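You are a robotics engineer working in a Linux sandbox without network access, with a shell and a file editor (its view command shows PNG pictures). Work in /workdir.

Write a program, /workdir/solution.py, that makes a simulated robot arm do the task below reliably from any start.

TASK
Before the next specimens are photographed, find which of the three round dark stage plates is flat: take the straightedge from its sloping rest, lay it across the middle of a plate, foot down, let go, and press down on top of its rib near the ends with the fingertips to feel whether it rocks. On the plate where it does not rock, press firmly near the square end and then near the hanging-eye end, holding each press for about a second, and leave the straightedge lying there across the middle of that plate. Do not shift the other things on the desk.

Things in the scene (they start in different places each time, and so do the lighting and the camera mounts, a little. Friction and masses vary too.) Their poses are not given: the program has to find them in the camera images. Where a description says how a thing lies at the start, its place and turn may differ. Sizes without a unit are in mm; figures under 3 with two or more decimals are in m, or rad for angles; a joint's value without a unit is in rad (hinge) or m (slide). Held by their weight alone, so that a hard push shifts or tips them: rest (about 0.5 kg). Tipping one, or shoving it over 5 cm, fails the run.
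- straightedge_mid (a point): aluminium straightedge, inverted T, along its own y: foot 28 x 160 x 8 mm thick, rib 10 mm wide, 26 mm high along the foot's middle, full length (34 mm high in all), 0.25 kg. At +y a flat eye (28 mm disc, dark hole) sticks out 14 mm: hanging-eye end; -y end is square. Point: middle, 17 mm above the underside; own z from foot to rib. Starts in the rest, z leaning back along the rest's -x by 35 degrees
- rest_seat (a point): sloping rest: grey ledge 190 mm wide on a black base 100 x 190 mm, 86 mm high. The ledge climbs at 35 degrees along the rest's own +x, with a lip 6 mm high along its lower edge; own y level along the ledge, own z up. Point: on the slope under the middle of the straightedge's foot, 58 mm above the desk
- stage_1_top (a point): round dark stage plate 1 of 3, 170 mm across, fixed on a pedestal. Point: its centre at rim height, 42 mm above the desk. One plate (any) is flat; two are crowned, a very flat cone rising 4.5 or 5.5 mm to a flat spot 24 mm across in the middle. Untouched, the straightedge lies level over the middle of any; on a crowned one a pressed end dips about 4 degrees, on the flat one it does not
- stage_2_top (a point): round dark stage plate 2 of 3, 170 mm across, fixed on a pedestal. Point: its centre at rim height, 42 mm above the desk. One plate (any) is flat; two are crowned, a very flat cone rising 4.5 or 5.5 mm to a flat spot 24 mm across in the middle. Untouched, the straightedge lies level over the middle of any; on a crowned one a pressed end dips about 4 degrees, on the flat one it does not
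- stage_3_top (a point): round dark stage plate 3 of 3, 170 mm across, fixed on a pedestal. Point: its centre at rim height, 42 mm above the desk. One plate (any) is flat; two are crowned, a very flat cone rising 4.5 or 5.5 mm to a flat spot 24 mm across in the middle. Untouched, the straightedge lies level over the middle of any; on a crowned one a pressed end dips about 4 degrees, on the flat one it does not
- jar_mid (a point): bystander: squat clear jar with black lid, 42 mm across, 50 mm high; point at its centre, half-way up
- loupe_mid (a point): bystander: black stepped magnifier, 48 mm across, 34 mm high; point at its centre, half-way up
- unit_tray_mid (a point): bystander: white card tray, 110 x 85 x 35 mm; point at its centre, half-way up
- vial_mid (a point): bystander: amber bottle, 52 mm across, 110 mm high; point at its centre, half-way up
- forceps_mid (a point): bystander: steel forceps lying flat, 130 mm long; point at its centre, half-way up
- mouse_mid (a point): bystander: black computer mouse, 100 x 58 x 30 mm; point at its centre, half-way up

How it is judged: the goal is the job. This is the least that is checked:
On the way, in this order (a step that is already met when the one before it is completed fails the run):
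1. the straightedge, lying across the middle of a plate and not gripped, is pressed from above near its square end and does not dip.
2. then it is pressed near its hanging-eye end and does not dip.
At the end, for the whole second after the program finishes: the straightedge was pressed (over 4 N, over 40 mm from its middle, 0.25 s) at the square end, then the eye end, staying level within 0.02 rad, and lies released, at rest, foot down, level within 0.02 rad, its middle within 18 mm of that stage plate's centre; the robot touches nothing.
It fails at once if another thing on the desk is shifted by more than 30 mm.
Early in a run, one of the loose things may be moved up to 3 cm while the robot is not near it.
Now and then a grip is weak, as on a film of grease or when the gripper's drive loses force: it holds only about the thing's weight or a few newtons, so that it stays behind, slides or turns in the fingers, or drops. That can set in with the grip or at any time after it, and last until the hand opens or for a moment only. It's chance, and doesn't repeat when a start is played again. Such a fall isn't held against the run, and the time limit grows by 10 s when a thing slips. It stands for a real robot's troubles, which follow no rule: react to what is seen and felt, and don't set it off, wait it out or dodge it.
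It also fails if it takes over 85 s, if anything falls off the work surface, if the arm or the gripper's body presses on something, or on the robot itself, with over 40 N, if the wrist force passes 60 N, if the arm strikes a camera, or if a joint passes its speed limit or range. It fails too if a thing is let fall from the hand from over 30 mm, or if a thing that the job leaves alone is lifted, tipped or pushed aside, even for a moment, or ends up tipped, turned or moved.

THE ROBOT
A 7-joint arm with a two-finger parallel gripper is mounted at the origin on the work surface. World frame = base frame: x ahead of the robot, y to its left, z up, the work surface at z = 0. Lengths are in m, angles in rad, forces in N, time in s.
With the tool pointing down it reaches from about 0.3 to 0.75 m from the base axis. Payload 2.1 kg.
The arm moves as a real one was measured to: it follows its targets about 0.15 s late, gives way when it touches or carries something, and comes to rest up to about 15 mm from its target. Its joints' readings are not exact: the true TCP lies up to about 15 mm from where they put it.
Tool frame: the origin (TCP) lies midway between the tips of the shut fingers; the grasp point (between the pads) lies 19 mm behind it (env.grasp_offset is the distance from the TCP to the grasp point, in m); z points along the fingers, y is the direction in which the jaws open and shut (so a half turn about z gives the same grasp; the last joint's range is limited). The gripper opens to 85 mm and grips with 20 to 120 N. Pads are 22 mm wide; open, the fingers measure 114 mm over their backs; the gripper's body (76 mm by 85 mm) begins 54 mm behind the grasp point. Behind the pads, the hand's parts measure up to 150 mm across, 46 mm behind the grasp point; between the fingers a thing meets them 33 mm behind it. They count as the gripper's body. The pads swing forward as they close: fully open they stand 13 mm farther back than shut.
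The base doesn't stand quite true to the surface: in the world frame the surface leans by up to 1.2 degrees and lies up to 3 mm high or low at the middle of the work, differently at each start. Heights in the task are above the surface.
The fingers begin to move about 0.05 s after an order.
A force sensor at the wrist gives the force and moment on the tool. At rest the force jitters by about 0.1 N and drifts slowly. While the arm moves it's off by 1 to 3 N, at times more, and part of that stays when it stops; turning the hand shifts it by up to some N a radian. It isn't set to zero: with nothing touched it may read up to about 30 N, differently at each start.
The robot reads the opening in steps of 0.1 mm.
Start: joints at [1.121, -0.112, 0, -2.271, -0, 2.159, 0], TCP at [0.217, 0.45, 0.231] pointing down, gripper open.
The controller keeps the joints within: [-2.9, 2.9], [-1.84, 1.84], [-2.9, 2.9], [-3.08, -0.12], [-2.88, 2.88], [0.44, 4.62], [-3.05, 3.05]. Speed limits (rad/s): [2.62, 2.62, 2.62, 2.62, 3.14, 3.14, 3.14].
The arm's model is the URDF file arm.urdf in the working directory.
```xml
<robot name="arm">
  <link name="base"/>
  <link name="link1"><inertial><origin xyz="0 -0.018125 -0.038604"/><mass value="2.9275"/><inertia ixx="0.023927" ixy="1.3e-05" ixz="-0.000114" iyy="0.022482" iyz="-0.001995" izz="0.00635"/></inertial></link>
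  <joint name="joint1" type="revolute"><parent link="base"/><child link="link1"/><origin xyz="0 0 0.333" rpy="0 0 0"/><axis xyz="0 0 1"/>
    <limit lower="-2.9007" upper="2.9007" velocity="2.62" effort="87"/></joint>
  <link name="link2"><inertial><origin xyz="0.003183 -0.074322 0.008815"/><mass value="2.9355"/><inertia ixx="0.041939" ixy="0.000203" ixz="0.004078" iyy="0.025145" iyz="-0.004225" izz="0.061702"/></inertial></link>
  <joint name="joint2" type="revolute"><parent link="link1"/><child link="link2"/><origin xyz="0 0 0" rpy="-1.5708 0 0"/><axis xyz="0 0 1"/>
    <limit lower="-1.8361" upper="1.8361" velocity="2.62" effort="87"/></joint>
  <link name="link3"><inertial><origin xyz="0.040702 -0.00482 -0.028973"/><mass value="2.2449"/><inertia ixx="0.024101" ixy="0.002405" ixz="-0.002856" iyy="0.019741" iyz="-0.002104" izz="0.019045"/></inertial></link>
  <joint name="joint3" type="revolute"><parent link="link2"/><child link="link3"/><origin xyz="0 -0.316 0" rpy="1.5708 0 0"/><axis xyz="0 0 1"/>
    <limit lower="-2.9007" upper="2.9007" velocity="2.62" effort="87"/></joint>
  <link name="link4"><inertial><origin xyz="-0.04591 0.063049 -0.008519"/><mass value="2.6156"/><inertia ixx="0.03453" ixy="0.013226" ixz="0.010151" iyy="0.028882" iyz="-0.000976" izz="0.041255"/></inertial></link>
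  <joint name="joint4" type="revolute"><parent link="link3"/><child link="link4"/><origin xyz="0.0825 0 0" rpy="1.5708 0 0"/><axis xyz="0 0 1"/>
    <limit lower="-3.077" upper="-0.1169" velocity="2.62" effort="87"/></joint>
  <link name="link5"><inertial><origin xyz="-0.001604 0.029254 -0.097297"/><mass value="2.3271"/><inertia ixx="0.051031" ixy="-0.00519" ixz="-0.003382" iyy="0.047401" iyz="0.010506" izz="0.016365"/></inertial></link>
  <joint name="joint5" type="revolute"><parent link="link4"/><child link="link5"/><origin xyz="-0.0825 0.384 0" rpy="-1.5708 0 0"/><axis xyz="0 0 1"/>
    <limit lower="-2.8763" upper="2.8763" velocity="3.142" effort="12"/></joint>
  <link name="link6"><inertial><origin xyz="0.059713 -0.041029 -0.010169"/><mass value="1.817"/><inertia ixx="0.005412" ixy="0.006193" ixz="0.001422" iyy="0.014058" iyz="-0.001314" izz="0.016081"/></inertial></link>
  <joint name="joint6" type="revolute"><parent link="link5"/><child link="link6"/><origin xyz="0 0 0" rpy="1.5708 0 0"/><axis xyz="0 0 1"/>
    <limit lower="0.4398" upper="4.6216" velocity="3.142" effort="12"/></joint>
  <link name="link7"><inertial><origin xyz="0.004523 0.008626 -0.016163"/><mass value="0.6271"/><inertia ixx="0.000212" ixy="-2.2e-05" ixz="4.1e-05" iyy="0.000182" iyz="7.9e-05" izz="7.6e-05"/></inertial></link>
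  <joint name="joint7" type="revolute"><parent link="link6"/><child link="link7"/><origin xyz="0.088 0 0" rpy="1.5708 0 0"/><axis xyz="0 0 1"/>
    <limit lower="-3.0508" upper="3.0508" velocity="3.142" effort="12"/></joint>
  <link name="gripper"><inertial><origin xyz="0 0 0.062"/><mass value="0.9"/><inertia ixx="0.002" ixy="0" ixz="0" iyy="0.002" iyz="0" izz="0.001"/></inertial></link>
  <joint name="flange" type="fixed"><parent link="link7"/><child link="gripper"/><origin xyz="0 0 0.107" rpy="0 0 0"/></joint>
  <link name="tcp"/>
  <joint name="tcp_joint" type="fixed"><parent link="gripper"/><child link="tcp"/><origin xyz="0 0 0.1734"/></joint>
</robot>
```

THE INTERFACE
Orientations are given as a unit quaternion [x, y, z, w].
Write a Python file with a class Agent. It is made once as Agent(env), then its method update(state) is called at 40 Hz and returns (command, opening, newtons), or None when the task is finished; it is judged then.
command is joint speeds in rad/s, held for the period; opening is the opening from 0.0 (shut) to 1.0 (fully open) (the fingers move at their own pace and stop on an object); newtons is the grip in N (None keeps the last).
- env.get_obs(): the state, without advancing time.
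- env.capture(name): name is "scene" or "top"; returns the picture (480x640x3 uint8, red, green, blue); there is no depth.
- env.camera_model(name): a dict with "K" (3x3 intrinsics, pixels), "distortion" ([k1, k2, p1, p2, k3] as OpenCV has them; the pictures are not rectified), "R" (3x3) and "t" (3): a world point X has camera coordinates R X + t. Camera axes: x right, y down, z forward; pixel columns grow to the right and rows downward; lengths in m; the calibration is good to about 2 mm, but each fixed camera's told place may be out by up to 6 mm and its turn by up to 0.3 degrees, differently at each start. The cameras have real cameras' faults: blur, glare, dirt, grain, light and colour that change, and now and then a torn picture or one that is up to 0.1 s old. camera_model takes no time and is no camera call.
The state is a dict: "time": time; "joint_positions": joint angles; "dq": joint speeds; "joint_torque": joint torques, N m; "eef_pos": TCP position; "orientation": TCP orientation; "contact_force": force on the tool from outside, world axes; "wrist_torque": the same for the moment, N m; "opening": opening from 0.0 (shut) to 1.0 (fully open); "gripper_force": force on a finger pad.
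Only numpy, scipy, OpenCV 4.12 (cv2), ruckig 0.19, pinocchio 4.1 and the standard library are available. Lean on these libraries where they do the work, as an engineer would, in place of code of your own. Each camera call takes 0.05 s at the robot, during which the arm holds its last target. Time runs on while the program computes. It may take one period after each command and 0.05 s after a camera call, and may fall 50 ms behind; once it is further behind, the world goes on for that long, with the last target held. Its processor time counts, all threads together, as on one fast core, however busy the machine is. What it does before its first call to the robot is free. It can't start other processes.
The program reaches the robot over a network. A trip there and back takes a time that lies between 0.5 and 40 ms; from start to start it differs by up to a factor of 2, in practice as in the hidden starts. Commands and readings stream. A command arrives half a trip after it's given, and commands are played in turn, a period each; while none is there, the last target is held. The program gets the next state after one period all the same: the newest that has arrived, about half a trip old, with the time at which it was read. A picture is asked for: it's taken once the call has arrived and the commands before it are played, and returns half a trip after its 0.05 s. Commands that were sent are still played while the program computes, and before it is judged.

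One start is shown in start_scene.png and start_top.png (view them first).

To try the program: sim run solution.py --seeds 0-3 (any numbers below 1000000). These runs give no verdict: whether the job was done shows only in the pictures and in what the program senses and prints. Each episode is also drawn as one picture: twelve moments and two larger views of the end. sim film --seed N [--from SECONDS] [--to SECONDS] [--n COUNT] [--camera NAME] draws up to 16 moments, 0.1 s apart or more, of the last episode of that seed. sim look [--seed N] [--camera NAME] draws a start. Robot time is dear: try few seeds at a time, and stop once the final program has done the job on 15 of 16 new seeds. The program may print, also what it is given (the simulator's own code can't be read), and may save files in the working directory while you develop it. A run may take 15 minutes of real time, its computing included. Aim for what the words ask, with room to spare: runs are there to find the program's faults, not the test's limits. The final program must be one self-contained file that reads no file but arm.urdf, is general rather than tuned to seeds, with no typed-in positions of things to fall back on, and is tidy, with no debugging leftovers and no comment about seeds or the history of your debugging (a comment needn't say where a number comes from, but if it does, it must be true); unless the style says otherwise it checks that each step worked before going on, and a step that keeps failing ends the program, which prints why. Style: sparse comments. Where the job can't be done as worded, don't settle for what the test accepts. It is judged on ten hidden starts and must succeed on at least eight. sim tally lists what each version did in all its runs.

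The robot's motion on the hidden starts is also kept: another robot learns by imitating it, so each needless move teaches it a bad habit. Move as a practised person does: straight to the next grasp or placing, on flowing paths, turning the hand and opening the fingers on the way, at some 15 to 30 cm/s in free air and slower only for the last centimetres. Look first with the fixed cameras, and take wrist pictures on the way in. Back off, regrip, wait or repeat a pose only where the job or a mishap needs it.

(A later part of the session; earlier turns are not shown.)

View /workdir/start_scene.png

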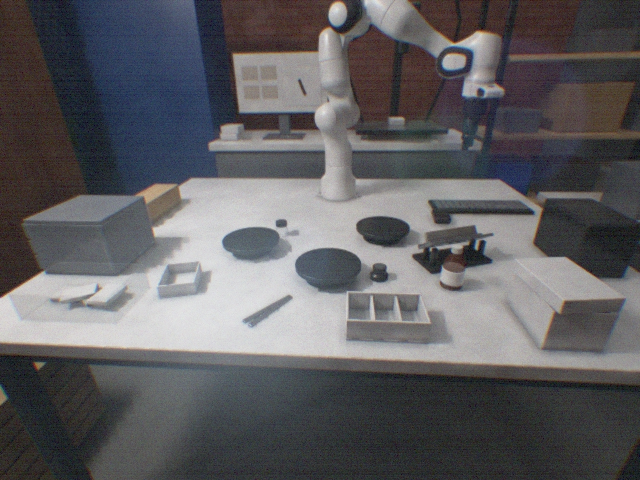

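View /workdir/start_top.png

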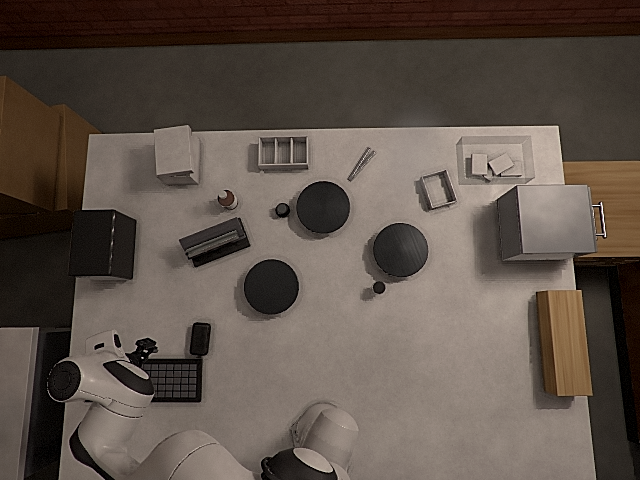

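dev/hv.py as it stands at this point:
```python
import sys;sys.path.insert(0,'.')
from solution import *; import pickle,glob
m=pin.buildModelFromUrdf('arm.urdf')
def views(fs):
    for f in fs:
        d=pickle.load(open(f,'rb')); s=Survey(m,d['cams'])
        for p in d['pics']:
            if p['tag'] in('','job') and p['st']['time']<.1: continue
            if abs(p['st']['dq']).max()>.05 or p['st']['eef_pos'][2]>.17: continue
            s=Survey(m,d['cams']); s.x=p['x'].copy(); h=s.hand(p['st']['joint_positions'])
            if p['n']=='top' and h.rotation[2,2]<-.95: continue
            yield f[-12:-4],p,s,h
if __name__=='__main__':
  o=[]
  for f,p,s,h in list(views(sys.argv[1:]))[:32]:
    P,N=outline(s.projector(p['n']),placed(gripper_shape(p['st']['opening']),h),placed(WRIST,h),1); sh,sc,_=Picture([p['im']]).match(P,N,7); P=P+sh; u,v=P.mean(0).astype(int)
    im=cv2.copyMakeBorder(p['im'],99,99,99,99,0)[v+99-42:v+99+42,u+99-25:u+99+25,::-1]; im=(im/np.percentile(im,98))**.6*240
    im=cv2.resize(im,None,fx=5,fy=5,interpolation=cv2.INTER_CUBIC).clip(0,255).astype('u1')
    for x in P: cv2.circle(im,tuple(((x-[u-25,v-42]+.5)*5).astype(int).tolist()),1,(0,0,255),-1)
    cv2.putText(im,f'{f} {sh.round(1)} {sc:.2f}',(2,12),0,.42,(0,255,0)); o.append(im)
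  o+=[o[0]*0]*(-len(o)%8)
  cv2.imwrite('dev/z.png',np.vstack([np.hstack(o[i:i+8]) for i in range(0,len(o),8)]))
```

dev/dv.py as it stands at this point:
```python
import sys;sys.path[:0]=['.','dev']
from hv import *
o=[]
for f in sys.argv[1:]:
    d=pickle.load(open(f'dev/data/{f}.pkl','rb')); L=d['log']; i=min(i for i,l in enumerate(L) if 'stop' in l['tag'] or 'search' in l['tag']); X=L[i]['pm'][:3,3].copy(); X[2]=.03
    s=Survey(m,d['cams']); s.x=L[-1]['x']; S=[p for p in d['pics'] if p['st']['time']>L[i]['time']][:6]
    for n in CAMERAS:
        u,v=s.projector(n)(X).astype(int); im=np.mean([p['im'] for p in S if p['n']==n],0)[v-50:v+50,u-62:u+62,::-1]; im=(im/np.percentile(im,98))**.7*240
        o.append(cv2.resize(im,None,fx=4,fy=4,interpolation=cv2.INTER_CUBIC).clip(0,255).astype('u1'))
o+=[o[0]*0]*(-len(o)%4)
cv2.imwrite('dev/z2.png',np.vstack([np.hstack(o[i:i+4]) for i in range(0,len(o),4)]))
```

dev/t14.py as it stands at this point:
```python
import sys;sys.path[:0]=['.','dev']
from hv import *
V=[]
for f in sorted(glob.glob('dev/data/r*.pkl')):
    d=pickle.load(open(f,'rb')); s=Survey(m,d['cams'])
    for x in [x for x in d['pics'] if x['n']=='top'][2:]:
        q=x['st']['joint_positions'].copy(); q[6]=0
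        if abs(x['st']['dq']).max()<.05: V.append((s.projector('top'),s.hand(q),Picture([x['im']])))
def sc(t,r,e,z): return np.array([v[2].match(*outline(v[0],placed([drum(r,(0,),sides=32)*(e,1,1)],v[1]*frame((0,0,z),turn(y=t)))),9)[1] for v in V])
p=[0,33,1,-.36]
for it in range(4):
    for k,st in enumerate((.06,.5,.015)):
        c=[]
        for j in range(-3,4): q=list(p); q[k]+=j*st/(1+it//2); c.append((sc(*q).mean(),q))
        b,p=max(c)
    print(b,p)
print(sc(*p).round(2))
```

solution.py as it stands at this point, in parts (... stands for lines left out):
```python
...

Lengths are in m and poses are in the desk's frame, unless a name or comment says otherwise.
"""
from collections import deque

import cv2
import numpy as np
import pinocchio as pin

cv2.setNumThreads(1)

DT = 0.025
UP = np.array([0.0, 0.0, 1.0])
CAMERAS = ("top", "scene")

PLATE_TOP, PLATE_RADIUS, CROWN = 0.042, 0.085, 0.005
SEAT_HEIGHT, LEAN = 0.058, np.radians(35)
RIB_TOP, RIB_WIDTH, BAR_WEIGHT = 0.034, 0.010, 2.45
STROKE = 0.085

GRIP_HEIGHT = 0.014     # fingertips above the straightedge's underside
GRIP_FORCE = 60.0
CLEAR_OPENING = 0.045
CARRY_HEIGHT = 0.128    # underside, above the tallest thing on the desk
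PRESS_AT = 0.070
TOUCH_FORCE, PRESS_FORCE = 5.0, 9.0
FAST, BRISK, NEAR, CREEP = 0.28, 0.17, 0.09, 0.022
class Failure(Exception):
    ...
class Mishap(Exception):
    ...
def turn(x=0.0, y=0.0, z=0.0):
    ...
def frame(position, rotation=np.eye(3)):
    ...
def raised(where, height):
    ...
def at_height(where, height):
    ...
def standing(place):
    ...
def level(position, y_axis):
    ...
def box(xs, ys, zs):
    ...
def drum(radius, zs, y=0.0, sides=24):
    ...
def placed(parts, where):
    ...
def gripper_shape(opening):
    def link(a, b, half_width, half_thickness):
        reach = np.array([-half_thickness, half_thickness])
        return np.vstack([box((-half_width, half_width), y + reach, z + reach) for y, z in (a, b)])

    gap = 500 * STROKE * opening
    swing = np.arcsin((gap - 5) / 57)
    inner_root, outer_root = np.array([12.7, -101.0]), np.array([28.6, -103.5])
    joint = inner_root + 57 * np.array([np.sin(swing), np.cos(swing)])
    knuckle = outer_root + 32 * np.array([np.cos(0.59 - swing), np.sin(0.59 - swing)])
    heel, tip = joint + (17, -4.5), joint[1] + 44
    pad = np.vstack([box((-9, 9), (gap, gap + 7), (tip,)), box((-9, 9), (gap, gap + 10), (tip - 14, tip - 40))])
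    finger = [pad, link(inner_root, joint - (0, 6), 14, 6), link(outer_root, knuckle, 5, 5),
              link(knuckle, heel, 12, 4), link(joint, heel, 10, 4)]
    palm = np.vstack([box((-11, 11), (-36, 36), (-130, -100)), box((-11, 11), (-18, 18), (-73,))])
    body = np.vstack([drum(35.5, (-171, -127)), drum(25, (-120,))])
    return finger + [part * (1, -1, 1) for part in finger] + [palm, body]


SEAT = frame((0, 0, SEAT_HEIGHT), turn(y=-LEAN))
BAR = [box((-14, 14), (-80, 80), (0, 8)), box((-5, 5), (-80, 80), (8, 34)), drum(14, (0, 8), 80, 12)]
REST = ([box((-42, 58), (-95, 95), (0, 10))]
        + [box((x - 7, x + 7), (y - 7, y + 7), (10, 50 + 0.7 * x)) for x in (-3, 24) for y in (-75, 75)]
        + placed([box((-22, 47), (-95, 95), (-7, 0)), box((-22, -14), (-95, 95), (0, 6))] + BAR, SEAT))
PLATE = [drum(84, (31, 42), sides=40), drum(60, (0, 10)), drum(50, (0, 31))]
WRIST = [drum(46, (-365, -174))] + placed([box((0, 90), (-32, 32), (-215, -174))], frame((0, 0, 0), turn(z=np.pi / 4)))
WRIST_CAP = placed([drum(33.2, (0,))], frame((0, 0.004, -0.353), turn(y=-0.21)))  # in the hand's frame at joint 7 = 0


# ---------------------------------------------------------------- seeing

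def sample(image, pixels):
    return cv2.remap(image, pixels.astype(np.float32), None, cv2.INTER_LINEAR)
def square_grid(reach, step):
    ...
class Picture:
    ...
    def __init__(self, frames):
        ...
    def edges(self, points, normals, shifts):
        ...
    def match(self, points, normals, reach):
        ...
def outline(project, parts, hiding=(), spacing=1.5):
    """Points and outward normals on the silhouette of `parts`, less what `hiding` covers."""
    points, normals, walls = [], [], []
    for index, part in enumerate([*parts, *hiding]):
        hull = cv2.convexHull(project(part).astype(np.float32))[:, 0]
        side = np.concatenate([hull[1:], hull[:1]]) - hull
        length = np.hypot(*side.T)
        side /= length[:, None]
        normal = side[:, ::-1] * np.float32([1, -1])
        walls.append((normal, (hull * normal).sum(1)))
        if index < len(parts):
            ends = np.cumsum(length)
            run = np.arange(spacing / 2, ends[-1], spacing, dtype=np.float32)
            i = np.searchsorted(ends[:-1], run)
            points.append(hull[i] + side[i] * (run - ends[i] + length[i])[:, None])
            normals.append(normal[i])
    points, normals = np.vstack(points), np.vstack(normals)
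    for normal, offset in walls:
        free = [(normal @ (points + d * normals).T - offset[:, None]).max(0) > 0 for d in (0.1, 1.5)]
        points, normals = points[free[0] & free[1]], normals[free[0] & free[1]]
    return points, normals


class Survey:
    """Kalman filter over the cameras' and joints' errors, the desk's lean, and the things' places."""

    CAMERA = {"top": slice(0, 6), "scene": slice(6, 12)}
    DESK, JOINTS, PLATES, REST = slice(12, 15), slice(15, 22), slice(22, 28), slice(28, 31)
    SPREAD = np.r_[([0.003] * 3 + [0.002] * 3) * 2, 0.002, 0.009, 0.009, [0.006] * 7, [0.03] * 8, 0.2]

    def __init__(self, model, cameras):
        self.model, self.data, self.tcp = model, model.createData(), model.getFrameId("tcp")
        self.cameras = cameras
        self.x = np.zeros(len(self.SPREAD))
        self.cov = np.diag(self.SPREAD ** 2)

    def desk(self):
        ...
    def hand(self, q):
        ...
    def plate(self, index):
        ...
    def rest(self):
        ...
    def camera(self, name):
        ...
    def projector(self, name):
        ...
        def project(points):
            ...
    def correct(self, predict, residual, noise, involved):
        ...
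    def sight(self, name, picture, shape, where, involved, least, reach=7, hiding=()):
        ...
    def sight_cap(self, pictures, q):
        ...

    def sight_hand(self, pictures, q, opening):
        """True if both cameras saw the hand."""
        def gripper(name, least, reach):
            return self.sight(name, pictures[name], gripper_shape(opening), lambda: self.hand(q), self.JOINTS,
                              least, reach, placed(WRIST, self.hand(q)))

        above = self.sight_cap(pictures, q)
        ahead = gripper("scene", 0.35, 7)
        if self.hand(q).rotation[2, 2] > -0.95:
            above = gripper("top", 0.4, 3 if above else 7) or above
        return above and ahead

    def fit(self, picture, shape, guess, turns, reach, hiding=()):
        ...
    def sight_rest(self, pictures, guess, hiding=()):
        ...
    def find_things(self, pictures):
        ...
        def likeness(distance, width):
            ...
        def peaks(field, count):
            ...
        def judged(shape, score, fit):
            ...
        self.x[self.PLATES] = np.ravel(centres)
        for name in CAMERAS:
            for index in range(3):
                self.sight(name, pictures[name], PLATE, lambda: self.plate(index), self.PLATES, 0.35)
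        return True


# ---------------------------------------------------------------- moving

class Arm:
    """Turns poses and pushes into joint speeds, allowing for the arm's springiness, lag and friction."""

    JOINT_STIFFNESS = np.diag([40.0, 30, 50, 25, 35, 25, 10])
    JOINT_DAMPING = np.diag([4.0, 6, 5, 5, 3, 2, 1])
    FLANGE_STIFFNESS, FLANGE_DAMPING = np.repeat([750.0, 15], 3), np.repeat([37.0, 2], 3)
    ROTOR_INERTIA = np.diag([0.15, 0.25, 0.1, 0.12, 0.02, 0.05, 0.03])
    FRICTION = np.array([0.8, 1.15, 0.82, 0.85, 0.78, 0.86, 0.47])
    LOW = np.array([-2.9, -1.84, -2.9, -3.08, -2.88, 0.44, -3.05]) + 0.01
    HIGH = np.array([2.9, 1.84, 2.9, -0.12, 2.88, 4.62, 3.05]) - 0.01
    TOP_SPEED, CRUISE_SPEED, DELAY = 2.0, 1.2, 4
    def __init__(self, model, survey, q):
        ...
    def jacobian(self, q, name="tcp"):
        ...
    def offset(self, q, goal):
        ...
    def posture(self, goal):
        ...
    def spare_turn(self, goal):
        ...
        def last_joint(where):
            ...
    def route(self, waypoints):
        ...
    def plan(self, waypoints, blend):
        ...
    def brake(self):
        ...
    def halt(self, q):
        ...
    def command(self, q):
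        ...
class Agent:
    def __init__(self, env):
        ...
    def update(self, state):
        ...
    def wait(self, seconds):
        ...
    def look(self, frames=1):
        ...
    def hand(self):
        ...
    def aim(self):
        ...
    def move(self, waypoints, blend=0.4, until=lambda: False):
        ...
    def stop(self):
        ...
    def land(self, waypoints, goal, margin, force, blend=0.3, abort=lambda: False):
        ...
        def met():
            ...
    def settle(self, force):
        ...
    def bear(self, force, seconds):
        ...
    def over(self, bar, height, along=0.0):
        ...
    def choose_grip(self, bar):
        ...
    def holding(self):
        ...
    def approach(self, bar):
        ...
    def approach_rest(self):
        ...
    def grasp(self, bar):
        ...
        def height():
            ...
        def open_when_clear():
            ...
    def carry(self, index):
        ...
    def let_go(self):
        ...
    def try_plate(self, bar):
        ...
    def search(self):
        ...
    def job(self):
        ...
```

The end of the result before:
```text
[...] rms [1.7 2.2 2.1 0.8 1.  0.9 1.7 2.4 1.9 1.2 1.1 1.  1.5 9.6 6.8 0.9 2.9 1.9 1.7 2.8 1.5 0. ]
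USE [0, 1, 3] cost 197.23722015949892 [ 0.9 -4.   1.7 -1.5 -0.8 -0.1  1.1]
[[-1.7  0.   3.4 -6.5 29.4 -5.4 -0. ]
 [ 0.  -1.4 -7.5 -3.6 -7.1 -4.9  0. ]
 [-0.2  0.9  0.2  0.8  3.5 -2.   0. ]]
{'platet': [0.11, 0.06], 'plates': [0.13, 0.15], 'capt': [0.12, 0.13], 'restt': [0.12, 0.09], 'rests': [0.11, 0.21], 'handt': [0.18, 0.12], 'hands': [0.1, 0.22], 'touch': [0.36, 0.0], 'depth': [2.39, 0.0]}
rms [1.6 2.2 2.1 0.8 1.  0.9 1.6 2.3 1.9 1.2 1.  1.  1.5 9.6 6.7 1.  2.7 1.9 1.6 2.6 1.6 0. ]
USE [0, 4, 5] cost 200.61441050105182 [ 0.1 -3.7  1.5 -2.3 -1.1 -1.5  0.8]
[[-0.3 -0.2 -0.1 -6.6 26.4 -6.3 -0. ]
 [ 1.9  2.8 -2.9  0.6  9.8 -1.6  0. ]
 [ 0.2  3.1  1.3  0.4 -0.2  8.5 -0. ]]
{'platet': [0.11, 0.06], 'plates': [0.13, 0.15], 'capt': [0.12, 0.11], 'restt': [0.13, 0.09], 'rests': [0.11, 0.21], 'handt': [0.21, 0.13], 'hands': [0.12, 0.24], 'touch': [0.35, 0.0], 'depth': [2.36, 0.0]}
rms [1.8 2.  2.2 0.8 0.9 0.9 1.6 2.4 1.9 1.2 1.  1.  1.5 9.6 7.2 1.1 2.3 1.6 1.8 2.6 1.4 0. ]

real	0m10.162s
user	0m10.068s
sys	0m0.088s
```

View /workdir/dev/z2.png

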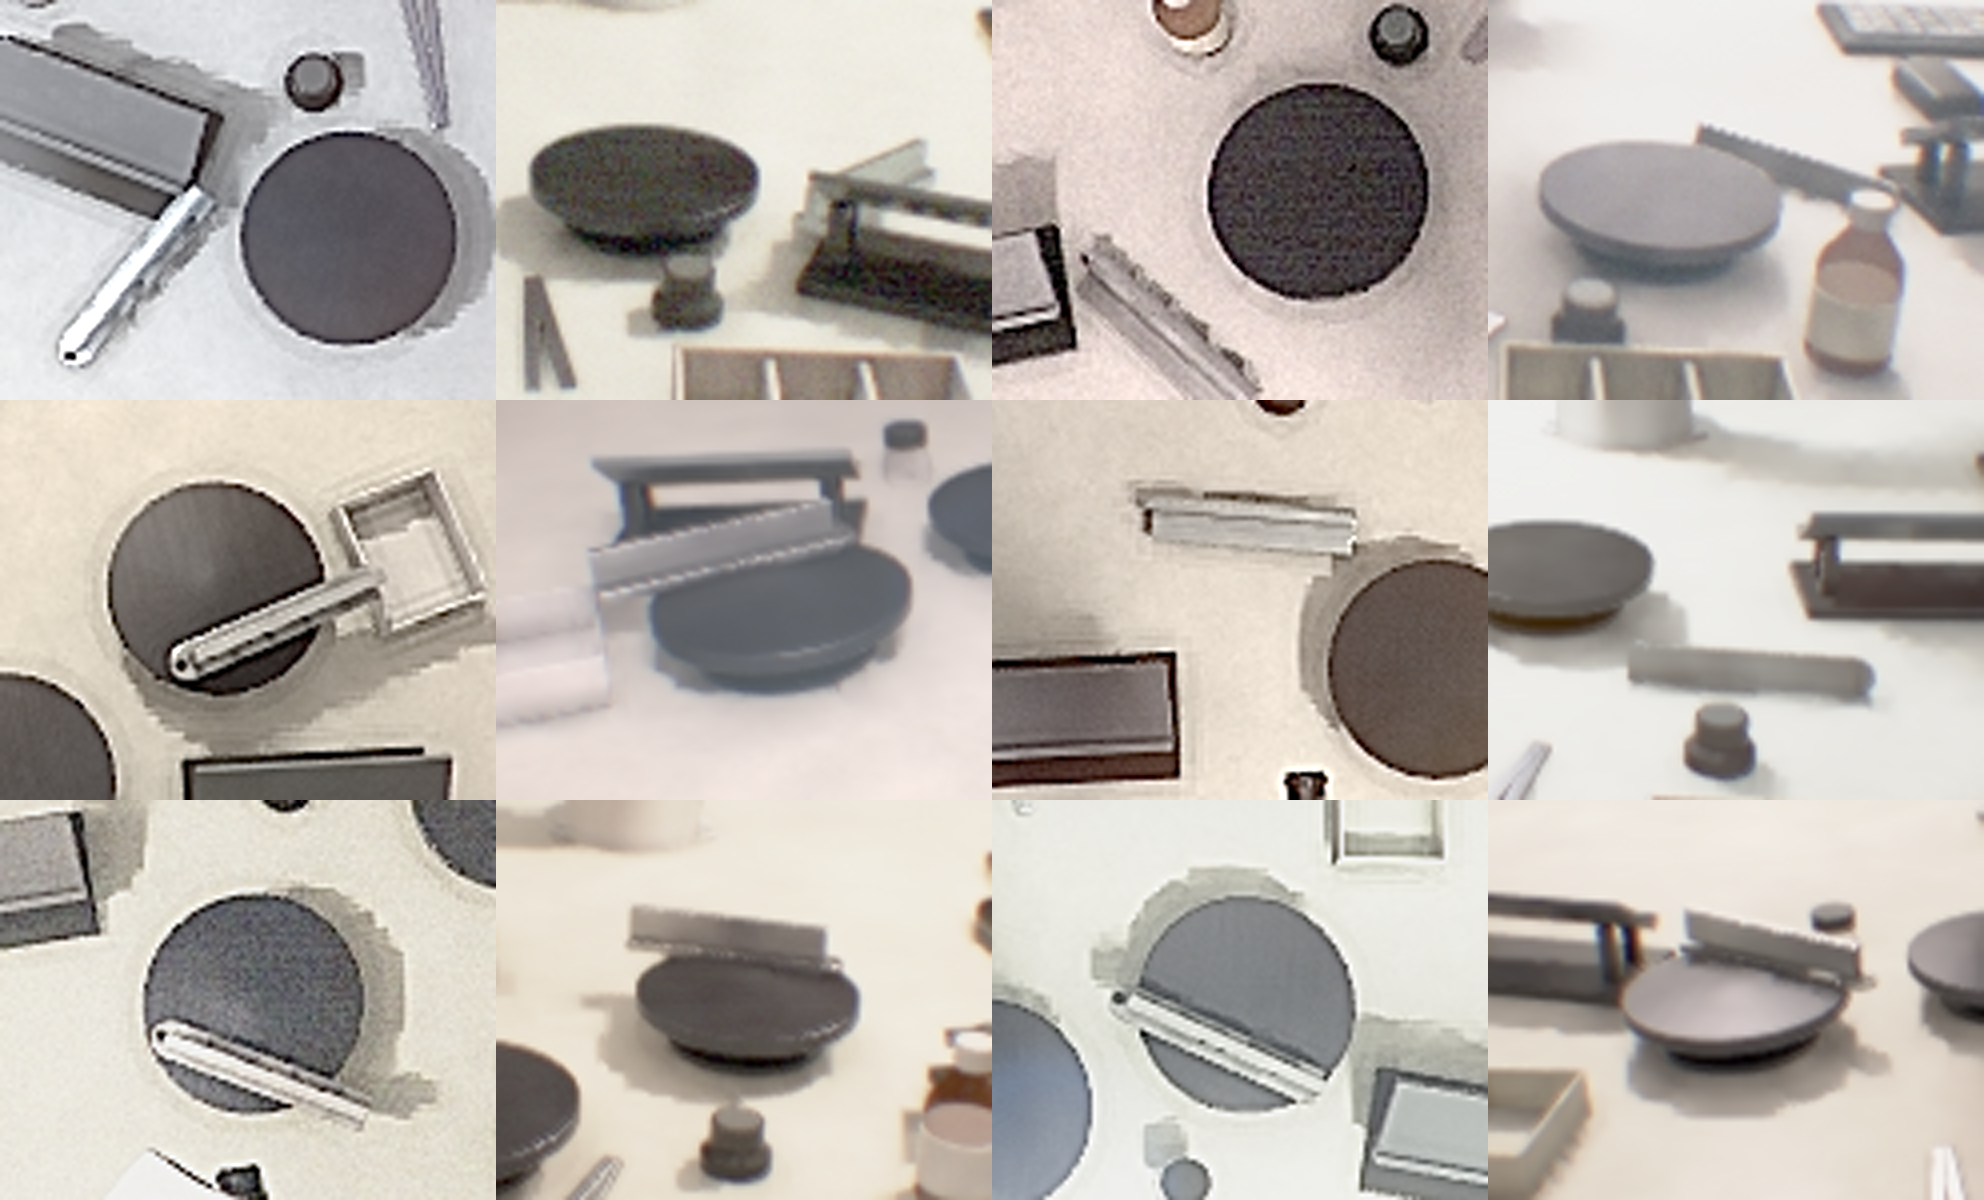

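```bash
cd /workdir; python3 - <<'E'
s=open('solution.py').read()
def rep(a,b):
    global s
    assert a in s,a; s=s.replace(a,b)
def cut(a,b,new):
    global s
    i=s.index(a); j=s.index(b,i) if b else len(s); s=s[:i]+new+s[j:]
rep('frame((0, 0.004, -0.353), turn(y=-0.21))','frame((0.001, 0, -0.352), turn(y=-0.21))')
rep('[0.006] * 7, [0.03] * 8, 0.2]\n','0.004, [0.005] * 3, 0.008, 0.005, 0.005, [0.03] * 8, 0.2]\n    USUAL_JOINT_ERROR = (0, 0.003, 0.003, -0.009, 0.029, -0.009, 0)\n')
rep('''        self.cov = np.diag(self.SPREAD ** 2)
''','''        self.x[self.JOINTS] = self.USUAL_JOINT_ERROR
        self.cov = np.diag(self.SPREAD ** 2)
''')
rep('''        above = self.sight_cap(pictures, q)
''','''        self.cov[self.JOINTS, self.JOINTS] += 0.002 ** 2 * np.eye(7)
        above = self.sight_cap(pictures, q)
''')
rep('gripper("top", 0.4, 3 if above else 7)','gripper("top", 0.5, 3 if above else 7)')
rep('[drum(84, (31, 42), sides=40), drum(60, (0, 10)), drum(50, (0, 31))]','[drum(84, (30, 41), sides=40), drum(60, (-1, 9)), drum(50, (0, 31))]')
rep('joint[1] + 44','joint[1] + 43')
rep('# ---------------------------------------------------------------- moving','''class BarFinder:
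    """Finds the straightedge by the edges that are in the pictures now and were not at the start."""

    def __init__(self, survey, before, now):
        self.survey = survey
        self.gradients = {}
        for name in now:
            present = now[name].gradient.copy()
            for part in placed(REST[:-len(BAR)], survey.rest()):
                hull = cv2.convexHull(np.round(survey.projector(name)(part)).astype(np.int32))
                cv2.fillConvexPoly(present, hull, (0, 0))
                cv2.polylines(present, [hull], True, (0, 0), 3)
            self.gradients[name] = np.dstack([present, present - before[name].gradient])

    def scores(self, typical, rotations, positions):
        """How well each of a batch of poses, all near the frame `typical`, fits the new edges."""
        total = 0
        for name, gradients in self.gradients.items():
            project = self.survey.projector(name)
            eye = typical.actInv(self.survey.camera(name).inverse().translation)
            rays = BAR_EDGES[:, None, 0] + np.arange(0.002, 0.04, 0.002)[:, None] * eye / np.linalg.norm(eye)
            hidden = np.any([((rays > part.min(0)) & (rays < part.max(0))).all(2).any(1) for part in BAR[:2]], 0)
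            edges = BAR_EDGES[~hidden]
            along = np.diff(project(placed([edges], typical)[0]), axis=1)[:, 0]
            length = np.linalg.norm(along, axis=1)
            tx, ty = along.T / length
            g = sample(gradients, project(edges[:, 0] @ rotations.transpose(0, 2, 1) + positions[:, None]))
            across = np.minimum(abs(g[..., 0] * ty - g[..., 1] * tx), abs(g[..., 2] * ty - g[..., 3] * tx))
            clarity = np.tanh(np.maximum(across - 0.5 * abs(g[..., 2] * tx + g[..., 3] * ty), 0) / 0.08)
            total = total + clarity @ length / length.sum()
        return total / len(self.gradients)

    def ground(self, xy):
        """Height of the desk, the plates and the rest's ledge."""
        heights = np.zeros(xy.shape[:-1])
        for index in range(3):
            radius = np.linalg.norm(xy - self.survey.plate(index).translation[:2], axis=-1)
            heights[radius < PLATE_RADIUS + 0.005] = PLATE_TOP + CROWN / 3
        rest = self.survey.rest()
        x, y = np.moveaxis((xy - rest.translation[:2]) @ rest.rotation[:2, :2], -1, 0)
        return np.where((abs(x - 0.008) < 0.035) & (abs(y) < 0.1), SEAT_HEIGHT + x * np.tan(LEAN), heights)

    def lying(self, guesses, roll):
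        """Poses for rows of (x, y, yaw, lift, extra pitch) of a straightedge resting on what is below it."""
        centre, yaw = guesses[:, :2], guesses[:, 2]
        heading = np.column_stack([-np.sin(yaw), np.cos(yaw)])
        reach = np.linspace(0.005, 0.08, 6)
        ahead, behind = (self.ground(centre[:, None] + side * reach[:, None] * heading[:, None]) for side in (1, -1))
        slope = ((ahead[:, :, None] - behind[:, None]) / (reach[:, None] + reach)).reshape(len(guesses), -1)
        height = np.repeat(ahead, len(reach), 1) - slope * np.repeat(reach, len(reach))
        pitch = np.arctan(slope[np.arange(len(guesses)), height.argmax(1)]) + guesses[:, 4]
        rotations = Rotation.from_euler("ZXY", np.column_stack([yaw, pitch, np.full(len(yaw), roll)])).as_matrix()
        corners = np.vstack(placed(BAR[:2], frame((0, 0, 0), turn(y=roll))))
        middle = np.column_stack([centre, height.max(1) + guesses[:, 3] + (turn(y=roll) @ BAR_MIDDLE)[2] - corners[:, 2].min()])
        return rotations, middle - rotations @ BAR_MIDDLE

    def refine(self, guess, roll, rounds, random):
        mean, spread = np.r_[guess, 0, 0], np.array([0.008, 0.008, 0.05, 0.005, 0.06])
        cov = np.diag(spread ** 2)
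        for _ in range(rounds):
            guesses = np.vstack([mean, random.multivariate_normal(mean, cov, 200)])
            rotations, positions = self.lying(guesses, roll)
            scores = self.scores(frame(positions[0], rotations[0]), rotations, positions)
            scores -= 3 * abs(guesses[:, 3]) + 0.2 * abs(guesses[:, 4])
            best = np.argsort(scores)[-20:]
            mean, cov = guesses[best].mean(0), np.cov(guesses[best].T) + np.diag((0.08 * spread) ** 2)
        return scores[best[-1]], frame(positions[best[-1]], rotations[best[-1]])

    def find(self, near):
        """Score and frame of the best fit within about 20 cm of a point."""
        cell = 0.003
        plan = np.stack(np.meshgrid(*[c + np.arange(-100, 101) * cell for c in near[:2]], 0.035), -1)[:, :, 0]
        project = self.survey.projector("top")
        g = sample(self.gradients["top"], project(plan))
        centre, *axes = project(plan[100, 100] + cell * np.vstack([np.zeros(3), np.eye(3)[:2]]))
        u, v = np.meshgrid(*[np.arange(-32, 33) * cell] * 2)
        yaws, fields = np.radians(np.arange(0, 180, 6)), []
        for yaw in yaws:
            tx, ty = np.array([-np.sin(yaw), np.cos(yaw)]) @ (axes - centre)
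            across = np.minimum(abs(g[..., 0] * ty - g[..., 1] * tx), abs(g[..., 2] * ty - g[..., 3] * tx))
            clarity = np.tanh(np.maximum(across - abs(g[..., 2] * tx + g[..., 3] * ty), 0) / 0.08)
            strip = (abs(u * np.cos(yaw) + v * np.sin(yaw)) < 0.017) & (abs(v * np.cos(yaw) - u * np.sin(yaw)) < 0.085)
            fields.append(cv2.filter2D(clarity, -1, strip / strip.sum()))
        fields = np.array(fields) * (np.hypot(plan[..., 0], plan[..., 1]) > 0.39)
        k, *at = np.unravel_index(fields.argmax(), fields.shape)
        random = np.random.default_rng(0)
        fits = [self.refine(np.r_[plan[tuple(at)][:2], yaws[k] + flip], roll, 8, random)
                for roll in (0, ON_SIDE, -ON_SIDE) for flip in (0, np.pi)]
        self.fits = fits
        return max(fits, key=lambda fit: fit[0])


# ---------------------------------------------------------------- moving''')
rep('import pinocchio as pin\n','import pinocchio as pin\nfrom scipy.spatial.transform import Rotation\n')
rep('STROKE = 0.085\n','BAR_MIDDLE, ON_SIDE = 0.017 * UP, np.radians(109)\nSTROKE = 0.085\n')
rep('SEAT = frame(','''def bar_edges():
    """Short pieces of the straightedge's edges, as (middle, end) pairs."""
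    arc = [(14 * np.cos(a), 80 + 14 * np.sin(a)) for a in np.linspace(0, np.pi, 7)]
    foot, rib = [(14, -80), *arc, (-14, -80), (14, -80)], [(5, -80), (5, 80), (-5, 80), (-5, -80), (5, -80)]
    lines = [[(x, y, z) for x, y in loop] for loop, z in ((foot, 0), (foot, 8), (rib, 34))]
    lines += [[(x, y, 8), (x, y, 34)] for x, y in rib[:4]] + [[(x, -80, 0), (x, -80, 8)] for x in (-14, 14)]
    pieces = []
    for line in lines:
        for a, b in zip(np.array(line), np.array(line[1:])):
            points = np.linspace(a, b, 2 * int(np.linalg.norm(b - a) / 7 + 1) + 1)
            pieces += zip(points[1::2], points[2::2])
    return np.array(pieces) / 1000


BAR_EDGES = bar_edges()
SEAT = frame(''')
open('solution.py','w').write(s)
E
cat > dev/dv.py <<'E'
import sys;sys.path[:0]=['.','dev']
from hv import *; import time
np.set_printoptions(suppress=True,linewidth=200,precision=3)
o=[]
for f in sys.argv[1:]:
    d=pickle.load(open(f'dev/data/{f}.pkl','rb')); L=d['log']
    for i in [i for i,l in enumerate(L) if 'search' in l['tag'] and 'search' not in L[i-1]['tag']]:
      X=L[i]['pm'][:3,3].copy(); S=[p for p in d['pics'] if p['st']['time']>L[i]['time']][:6]
      s=Survey(m,d['cams']); s.x=S[0]['x']
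      B={n:Picture([p['im'] for p in d['pics'][:6] if p['n']==n]) for n in CAMERAS}; N={n:Picture([p['im'] for p in S if p['n']==n]) for n in CAMERAS}
      t=time.time(); F=BarFinder(s,B,N); fits=[]; rf=F.refine
      def spy(*a): r=rf(*a); fits.append(r[0]); return r
      F.refine=spy; sc,bar=F.find(X); print(f,round(time.time()-t,2),np.array(fits),bar.translation,Rotation.from_matrix(bar.rotation).as_euler('ZXY',True).round())
      for n in CAMERAS:
        pr=s.projector(n); u,v=pr(bar.translation).astype(int); im=np.mean([p['im'] for p in S if p['n']==n],0)[v-36:v+36,u-50:u+50,::-1]; im=(im/np.percentile(im,98))**.7*240
        im=cv2.resize(im,None,fx=5,fy=5,interpolation=cv2.INTER_CUBIC).clip(0,255).astype('u1')
        for x in pr(placed([BAR_EDGES[:,0]],bar)[0]): cv2.circle(im,tuple(((x-[u-50,v-36]+.5)*5).astype(int).tolist()),1,(0,0,255),-1)
        cv2.putText(im,f,(2,12),0,.45,(0,255,0)); o.append(im)
o+=[o[0]*0]*(-len(o)%4)
cv2.imwrite('dev/z2.png',np.vstack([np.hstack(o[i:i+4]) for i in range(0,len(o),4)]))
E
OMP_NUM_THREADS=1 python3 dev/dv.py r28633_1 r76888_0 r51032_0 r74409_0 r23696_0 r61244_0 r04585_0 r28633_0
```

View /workdir/dev/z2.png

```text
r28633_1 0.28 [0.397 0.394 0.358 0.363 0.373 0.357] [0.539 0.183 0.   ] [46. -0.  0.]
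r76888_0 0.25 [0.582 0.581 0.571 0.55  0.548 0.601] [0.492 0.256 0.015] [ -42.   -0. -109.]
r51032_0 0.25 [0.485 0.446 0.438 0.393 0.402 0.407] [ 0.62  -0.259  0.044] [25. -0.  0.]
r74409_0 0.26 [0.741 0.728 0.768 0.658 0.657 0.773] [0.598 0.104 0.016] [  -4.    0. -109.]
r23696_0 0.26 [0.687 0.736 0.67  0.621 0.623 0.671] [0.444 0.081 0.043] [-20.   0.  -0.]
r61244_0 0.26 [0.789 0.821 0.712 0.762 0.755 0.711] [ 0.486 -0.218  0.04 ] [-25.  -0.   0.]
r04585_0 0.28 [0.311 0.312 0.295 0.349 0.322 0.298] [0.206 0.647 0.017] [-180.    0.  109.]
r28633_0 0.27 [0.216 0.189 0.197 0.198 0.208 0.18 ] [ 0.334  0.145 -0.   ] [104.  -0.   0.]
```

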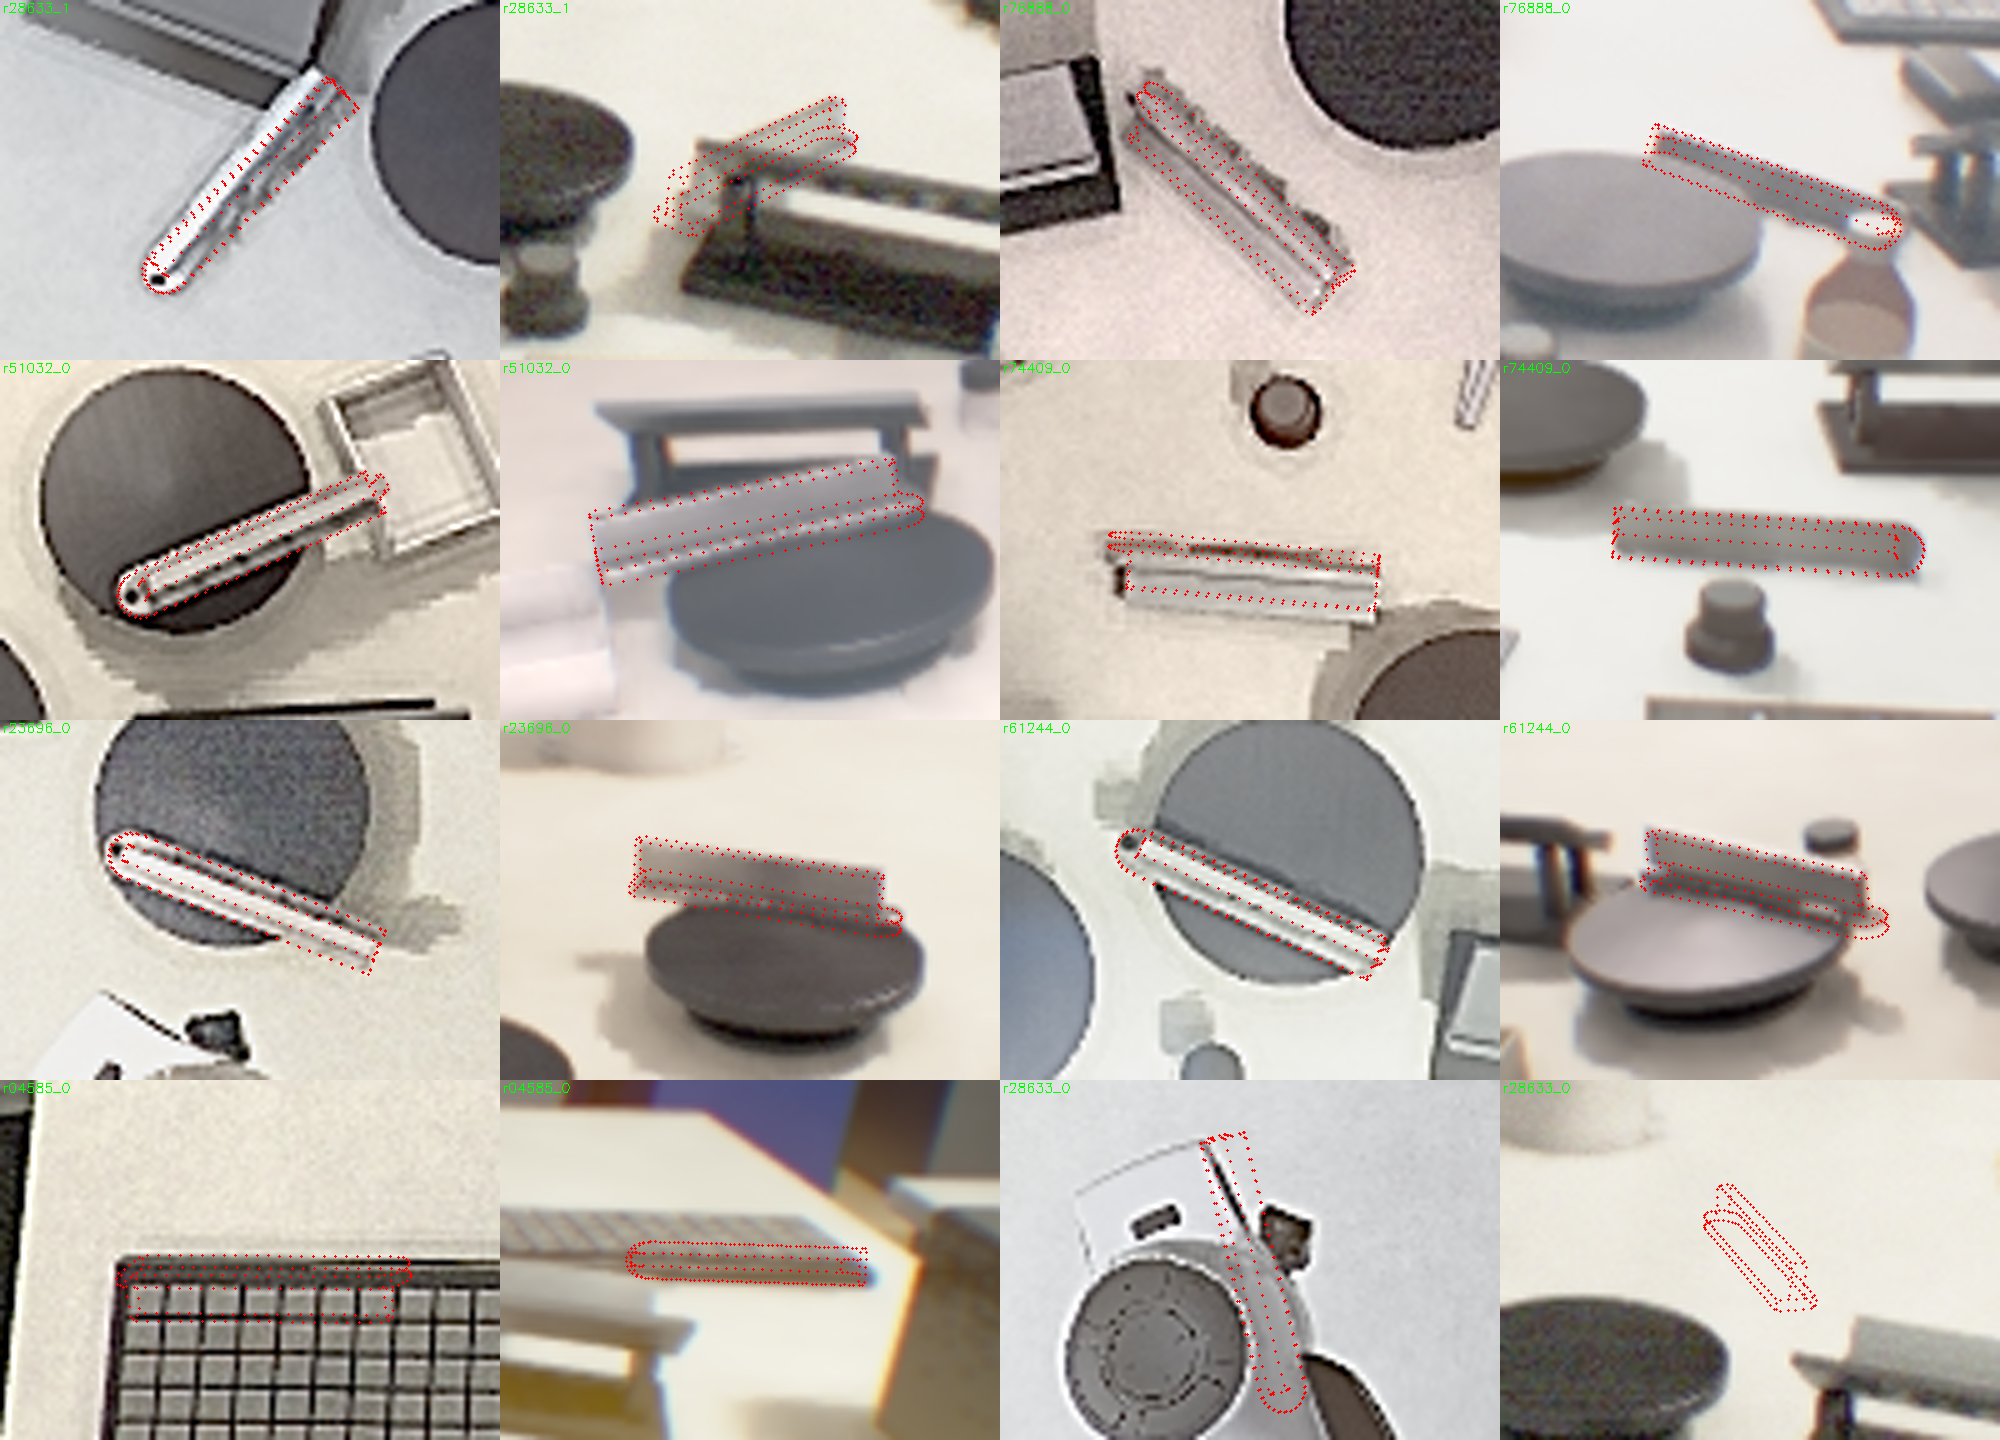

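```bash
cd /workdir; python3 - <<'E'
s=open('solution.py').read()
def rep(a,b):
    global s
    assert a in s,a; s=s.replace(a,b)
def cut(a,b,new):
    global s
    i=s.index(a); j=s.index(b,i) if b else len(s); s=s[:i]+new+s[j:]
rep('''    def __init__(self, survey, before, now):
        self.survey = survey
''','''    def __init__(self, survey, before, now, hand):
        self.survey, self.now = survey, now
''')
rep('placed(REST[:-len(BAR)], survey.rest()):','placed(REST[:-len(BAR)], survey.rest()) + hand:')
rep('''    def ground(self''','''    def hole(self, rotations, positions):
        """0 to 1 for each pose: how clearly the top camera sees a dark spot where the eye's hole would be."""
        centres = self.survey.projector("top")(rotations @ np.array([0, 0.086, 0.008]) + positions)
        light = np.log(sample(self.now["top"].grey, centres[:, None] + square_grid(2, 2)) + 10)
        return np.clip(np.sort(np.delete(light, 4, 1))[:, 1:4].mean(1) - light[:, 4], 0, 1)

    def slide(self, bar):
        """Score and size of the best shift along its length of a straightedge lying on a plate."""
        shifts = np.array([(0, y, z) for y in np.arange(-30, 31, 2) for z in range(-2, 9, 2)]) / 1000
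        scores = self.scores(bar, bar.rotation[None], placed([shifts], bar)[0])
        return scores.max(), shifts[scores.argmax(), 1], scores.reshape(31,-1).max(1)

    def ground(self''')
rep('''            scores -= 3 * abs(guesses[:, 3]) + 0.2 * abs(guesses[:, 4])''','''            scores += 0.12 * self.hole(rotations, positions) - 3 * abs(guesses[:, 3]) - 0.2 * abs(guesses[:, 4])''')
rep('''    def find(self, near):
        """Score and frame of the best fit within about 20 cm of a point."""
''','''    def find(self, last):
        """Score and frame of the best fit within about 20 cm of where it was last."""
''')
rep('np.arange(-100, 101) * cell for c in near[:2]','np.arange(-100, 101) * cell for c in last.translation[:2]')
cut('        fields = np.array(fields) * (np.hypot','\n\n# -----','''        near = np.linalg.norm(plan - plan[100, 100], axis=2) < 0.2
        fields = np.array(fields) * (near & (np.hypot(plan[..., 0], plan[..., 1]) > 0.33))
        k, row, column = np.unravel_index(fields.argmax(), fields.shape)
        random = np.random.default_rng(0)
        fits = [self.refine(np.r_[plan[row, column, :2], yaws[k] + flip], roll, 8, random)
                for roll in (0, ON_SIDE, -ON_SIDE) for flip in (0, np.pi)]
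        return max(fits, key=lambda fit: fit[0] + 0.05 * fit[1].rotation[:, 1] @ last.rotation[:, 1])
''')
open('solution.py','w').write(s)
v=open('dev/dv.py').read().replace("BarFinder(s,B,N)","BarFinder(s,B,N,placed(gripper_shape(.5)+WRIST,s.hand(S[0]['st']['joint_positions'])))").replace("F.find(X)","F.find(frame(X))")
open('dev/dv.py','w').write(v)
E
OMP_NUM_THREADS=1 python3 dev/dv.py r28633_1 r76888_0 r51032_0 r74409_0 r23696_0 r61244_0 r04585_0 r28633_0
cat > dev/t16.py <<'E'
import sys;sys.path[:0]=['.','dev']
from hv import *; import time
np.set_printoptions(suppress=True,linewidth=220,precision=2)
for f in sorted(glob.glob('dev/data/r*.pkl')):
    d=pickle.load(open(f,'rb')); L=d['log']; B={n:Picture([p['im'] for p in d['pics'][:6] if p['n']==n]) for n in CAMERAS}
    for p in d['pics'][6:]:
        st=p['st']
        if p['n']=='scene' and .3<st['opening']<.4:
            s=Survey(m,d['cams']); s.x=[l for l in L if l['time']>st['time']][0]['x']; h=s.hand(st['joint_positions']); ax=h.rotation[:,0]*np.sign(h.rotation[1,0])
            bar=at_height(level(h.translation,ax),PLATE_TOP); t=time.time()
            sc,y,c=BarFinder(s,B,{'scene':Picture([p['im']])},placed(gripper_shape(st['opening']),h)).slide(bar); print(f[-12:-4],round(sc,2),y*1e3,c[::3],round(time.time()-t,3))
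E
OMP_NUM_THREADS=1 python3 dev/t16.py
```

```text
r28633_1 0.51 [0.507 0.423 0.44  0.373 0.434 0.384] [0.539 0.183 0.   ] [46. -0. -0.]
r76888_0 0.5 [0.602 0.587 0.575 0.599 0.548 0.6  ] [0.492 0.255 0.016] [ -42.   -0. -109.]
r51032_0 0.36 [0.605 0.446 0.537 0.404 0.484 0.467] [ 0.62  -0.259  0.044] [25. -0.  0.]
r74409_0 0.33 [0.761 0.732 0.802 0.747 0.667 0.783] [0.599 0.103 0.016] [  -4.    0. -109.]
r23696_0 0.33 [0.685 0.829 0.672 0.692 0.625 0.713] [0.446 0.084 0.043] [-20.  -0.  -0.]
r61244_0 0.41 [0.795 0.926 0.712 0.842 0.755 0.807] [ 0.488 -0.217  0.041] [-25.   0.   0.]
r04585_0 0.34 [0.072 0.085 0.069 0.092 0.073 0.135] [0.45  0.603 0.016] [ -22.    0. -109.]
r28633_0 0.33 [0.123 0.143 0.121 0.144 0.118 0.125] [0.7   0.192 0.015] [-17.   1. 109.]
r02692_0 0.25 0.0 [0.19 0.19 0.2  0.2  0.2  0.25 0.21 0.19 0.19 0.17 0.16] 0.013
r02692_0 0.54 -2.0 [0.4  0.41 0.43 0.44 0.49 0.54 0.46 0.44 0.42 0.41 0.39] 0.012
r02692_0 0.55 -2.0 [0.44 0.46 0.46 0.49 0.54 0.54 0.46 0.43 0.41 0.39 0.37] 0.013
r10778_0 0.6 10.0 [0.45 0.46 0.48 0.48 0.49 0.52 0.58 0.6  0.52 0.48 0.45] 0.009
r10778_0 0.63 18.0 [0.42 0.44 0.45 0.46 0.46 0.47 0.5  0.56 0.63 0.53 0.48] 0.009
r30560_0 0.57 10.0 [0.37 0.38 0.38 0.41 0.44 0.49 0.55 0.55 0.5  0.46 0.44] 0.008
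r40115_0 0.48 4.0 [0.35 0.37 0.38 0.38 0.39 0.42 0.46 0.38 0.37 0.36 0.35] 0.008
r82853_0 0.34 2.0 [0.25 0.27 0.28 0.29 0.3  0.33 0.32 0.3  0.29 0.28 0.27] 0.008
r99906_0 0.23 6.0 [0.18 0.18 0.19 0.19 0.2  0.21 0.23 0.22 0.22 0.21 0.21] 0.008
r99906_0 0.54 4.0 [0.42 0.43 0.45 0.45 0.47 0.51 0.54 0.5  0.45 0.43 0.4 ] 0.008
```

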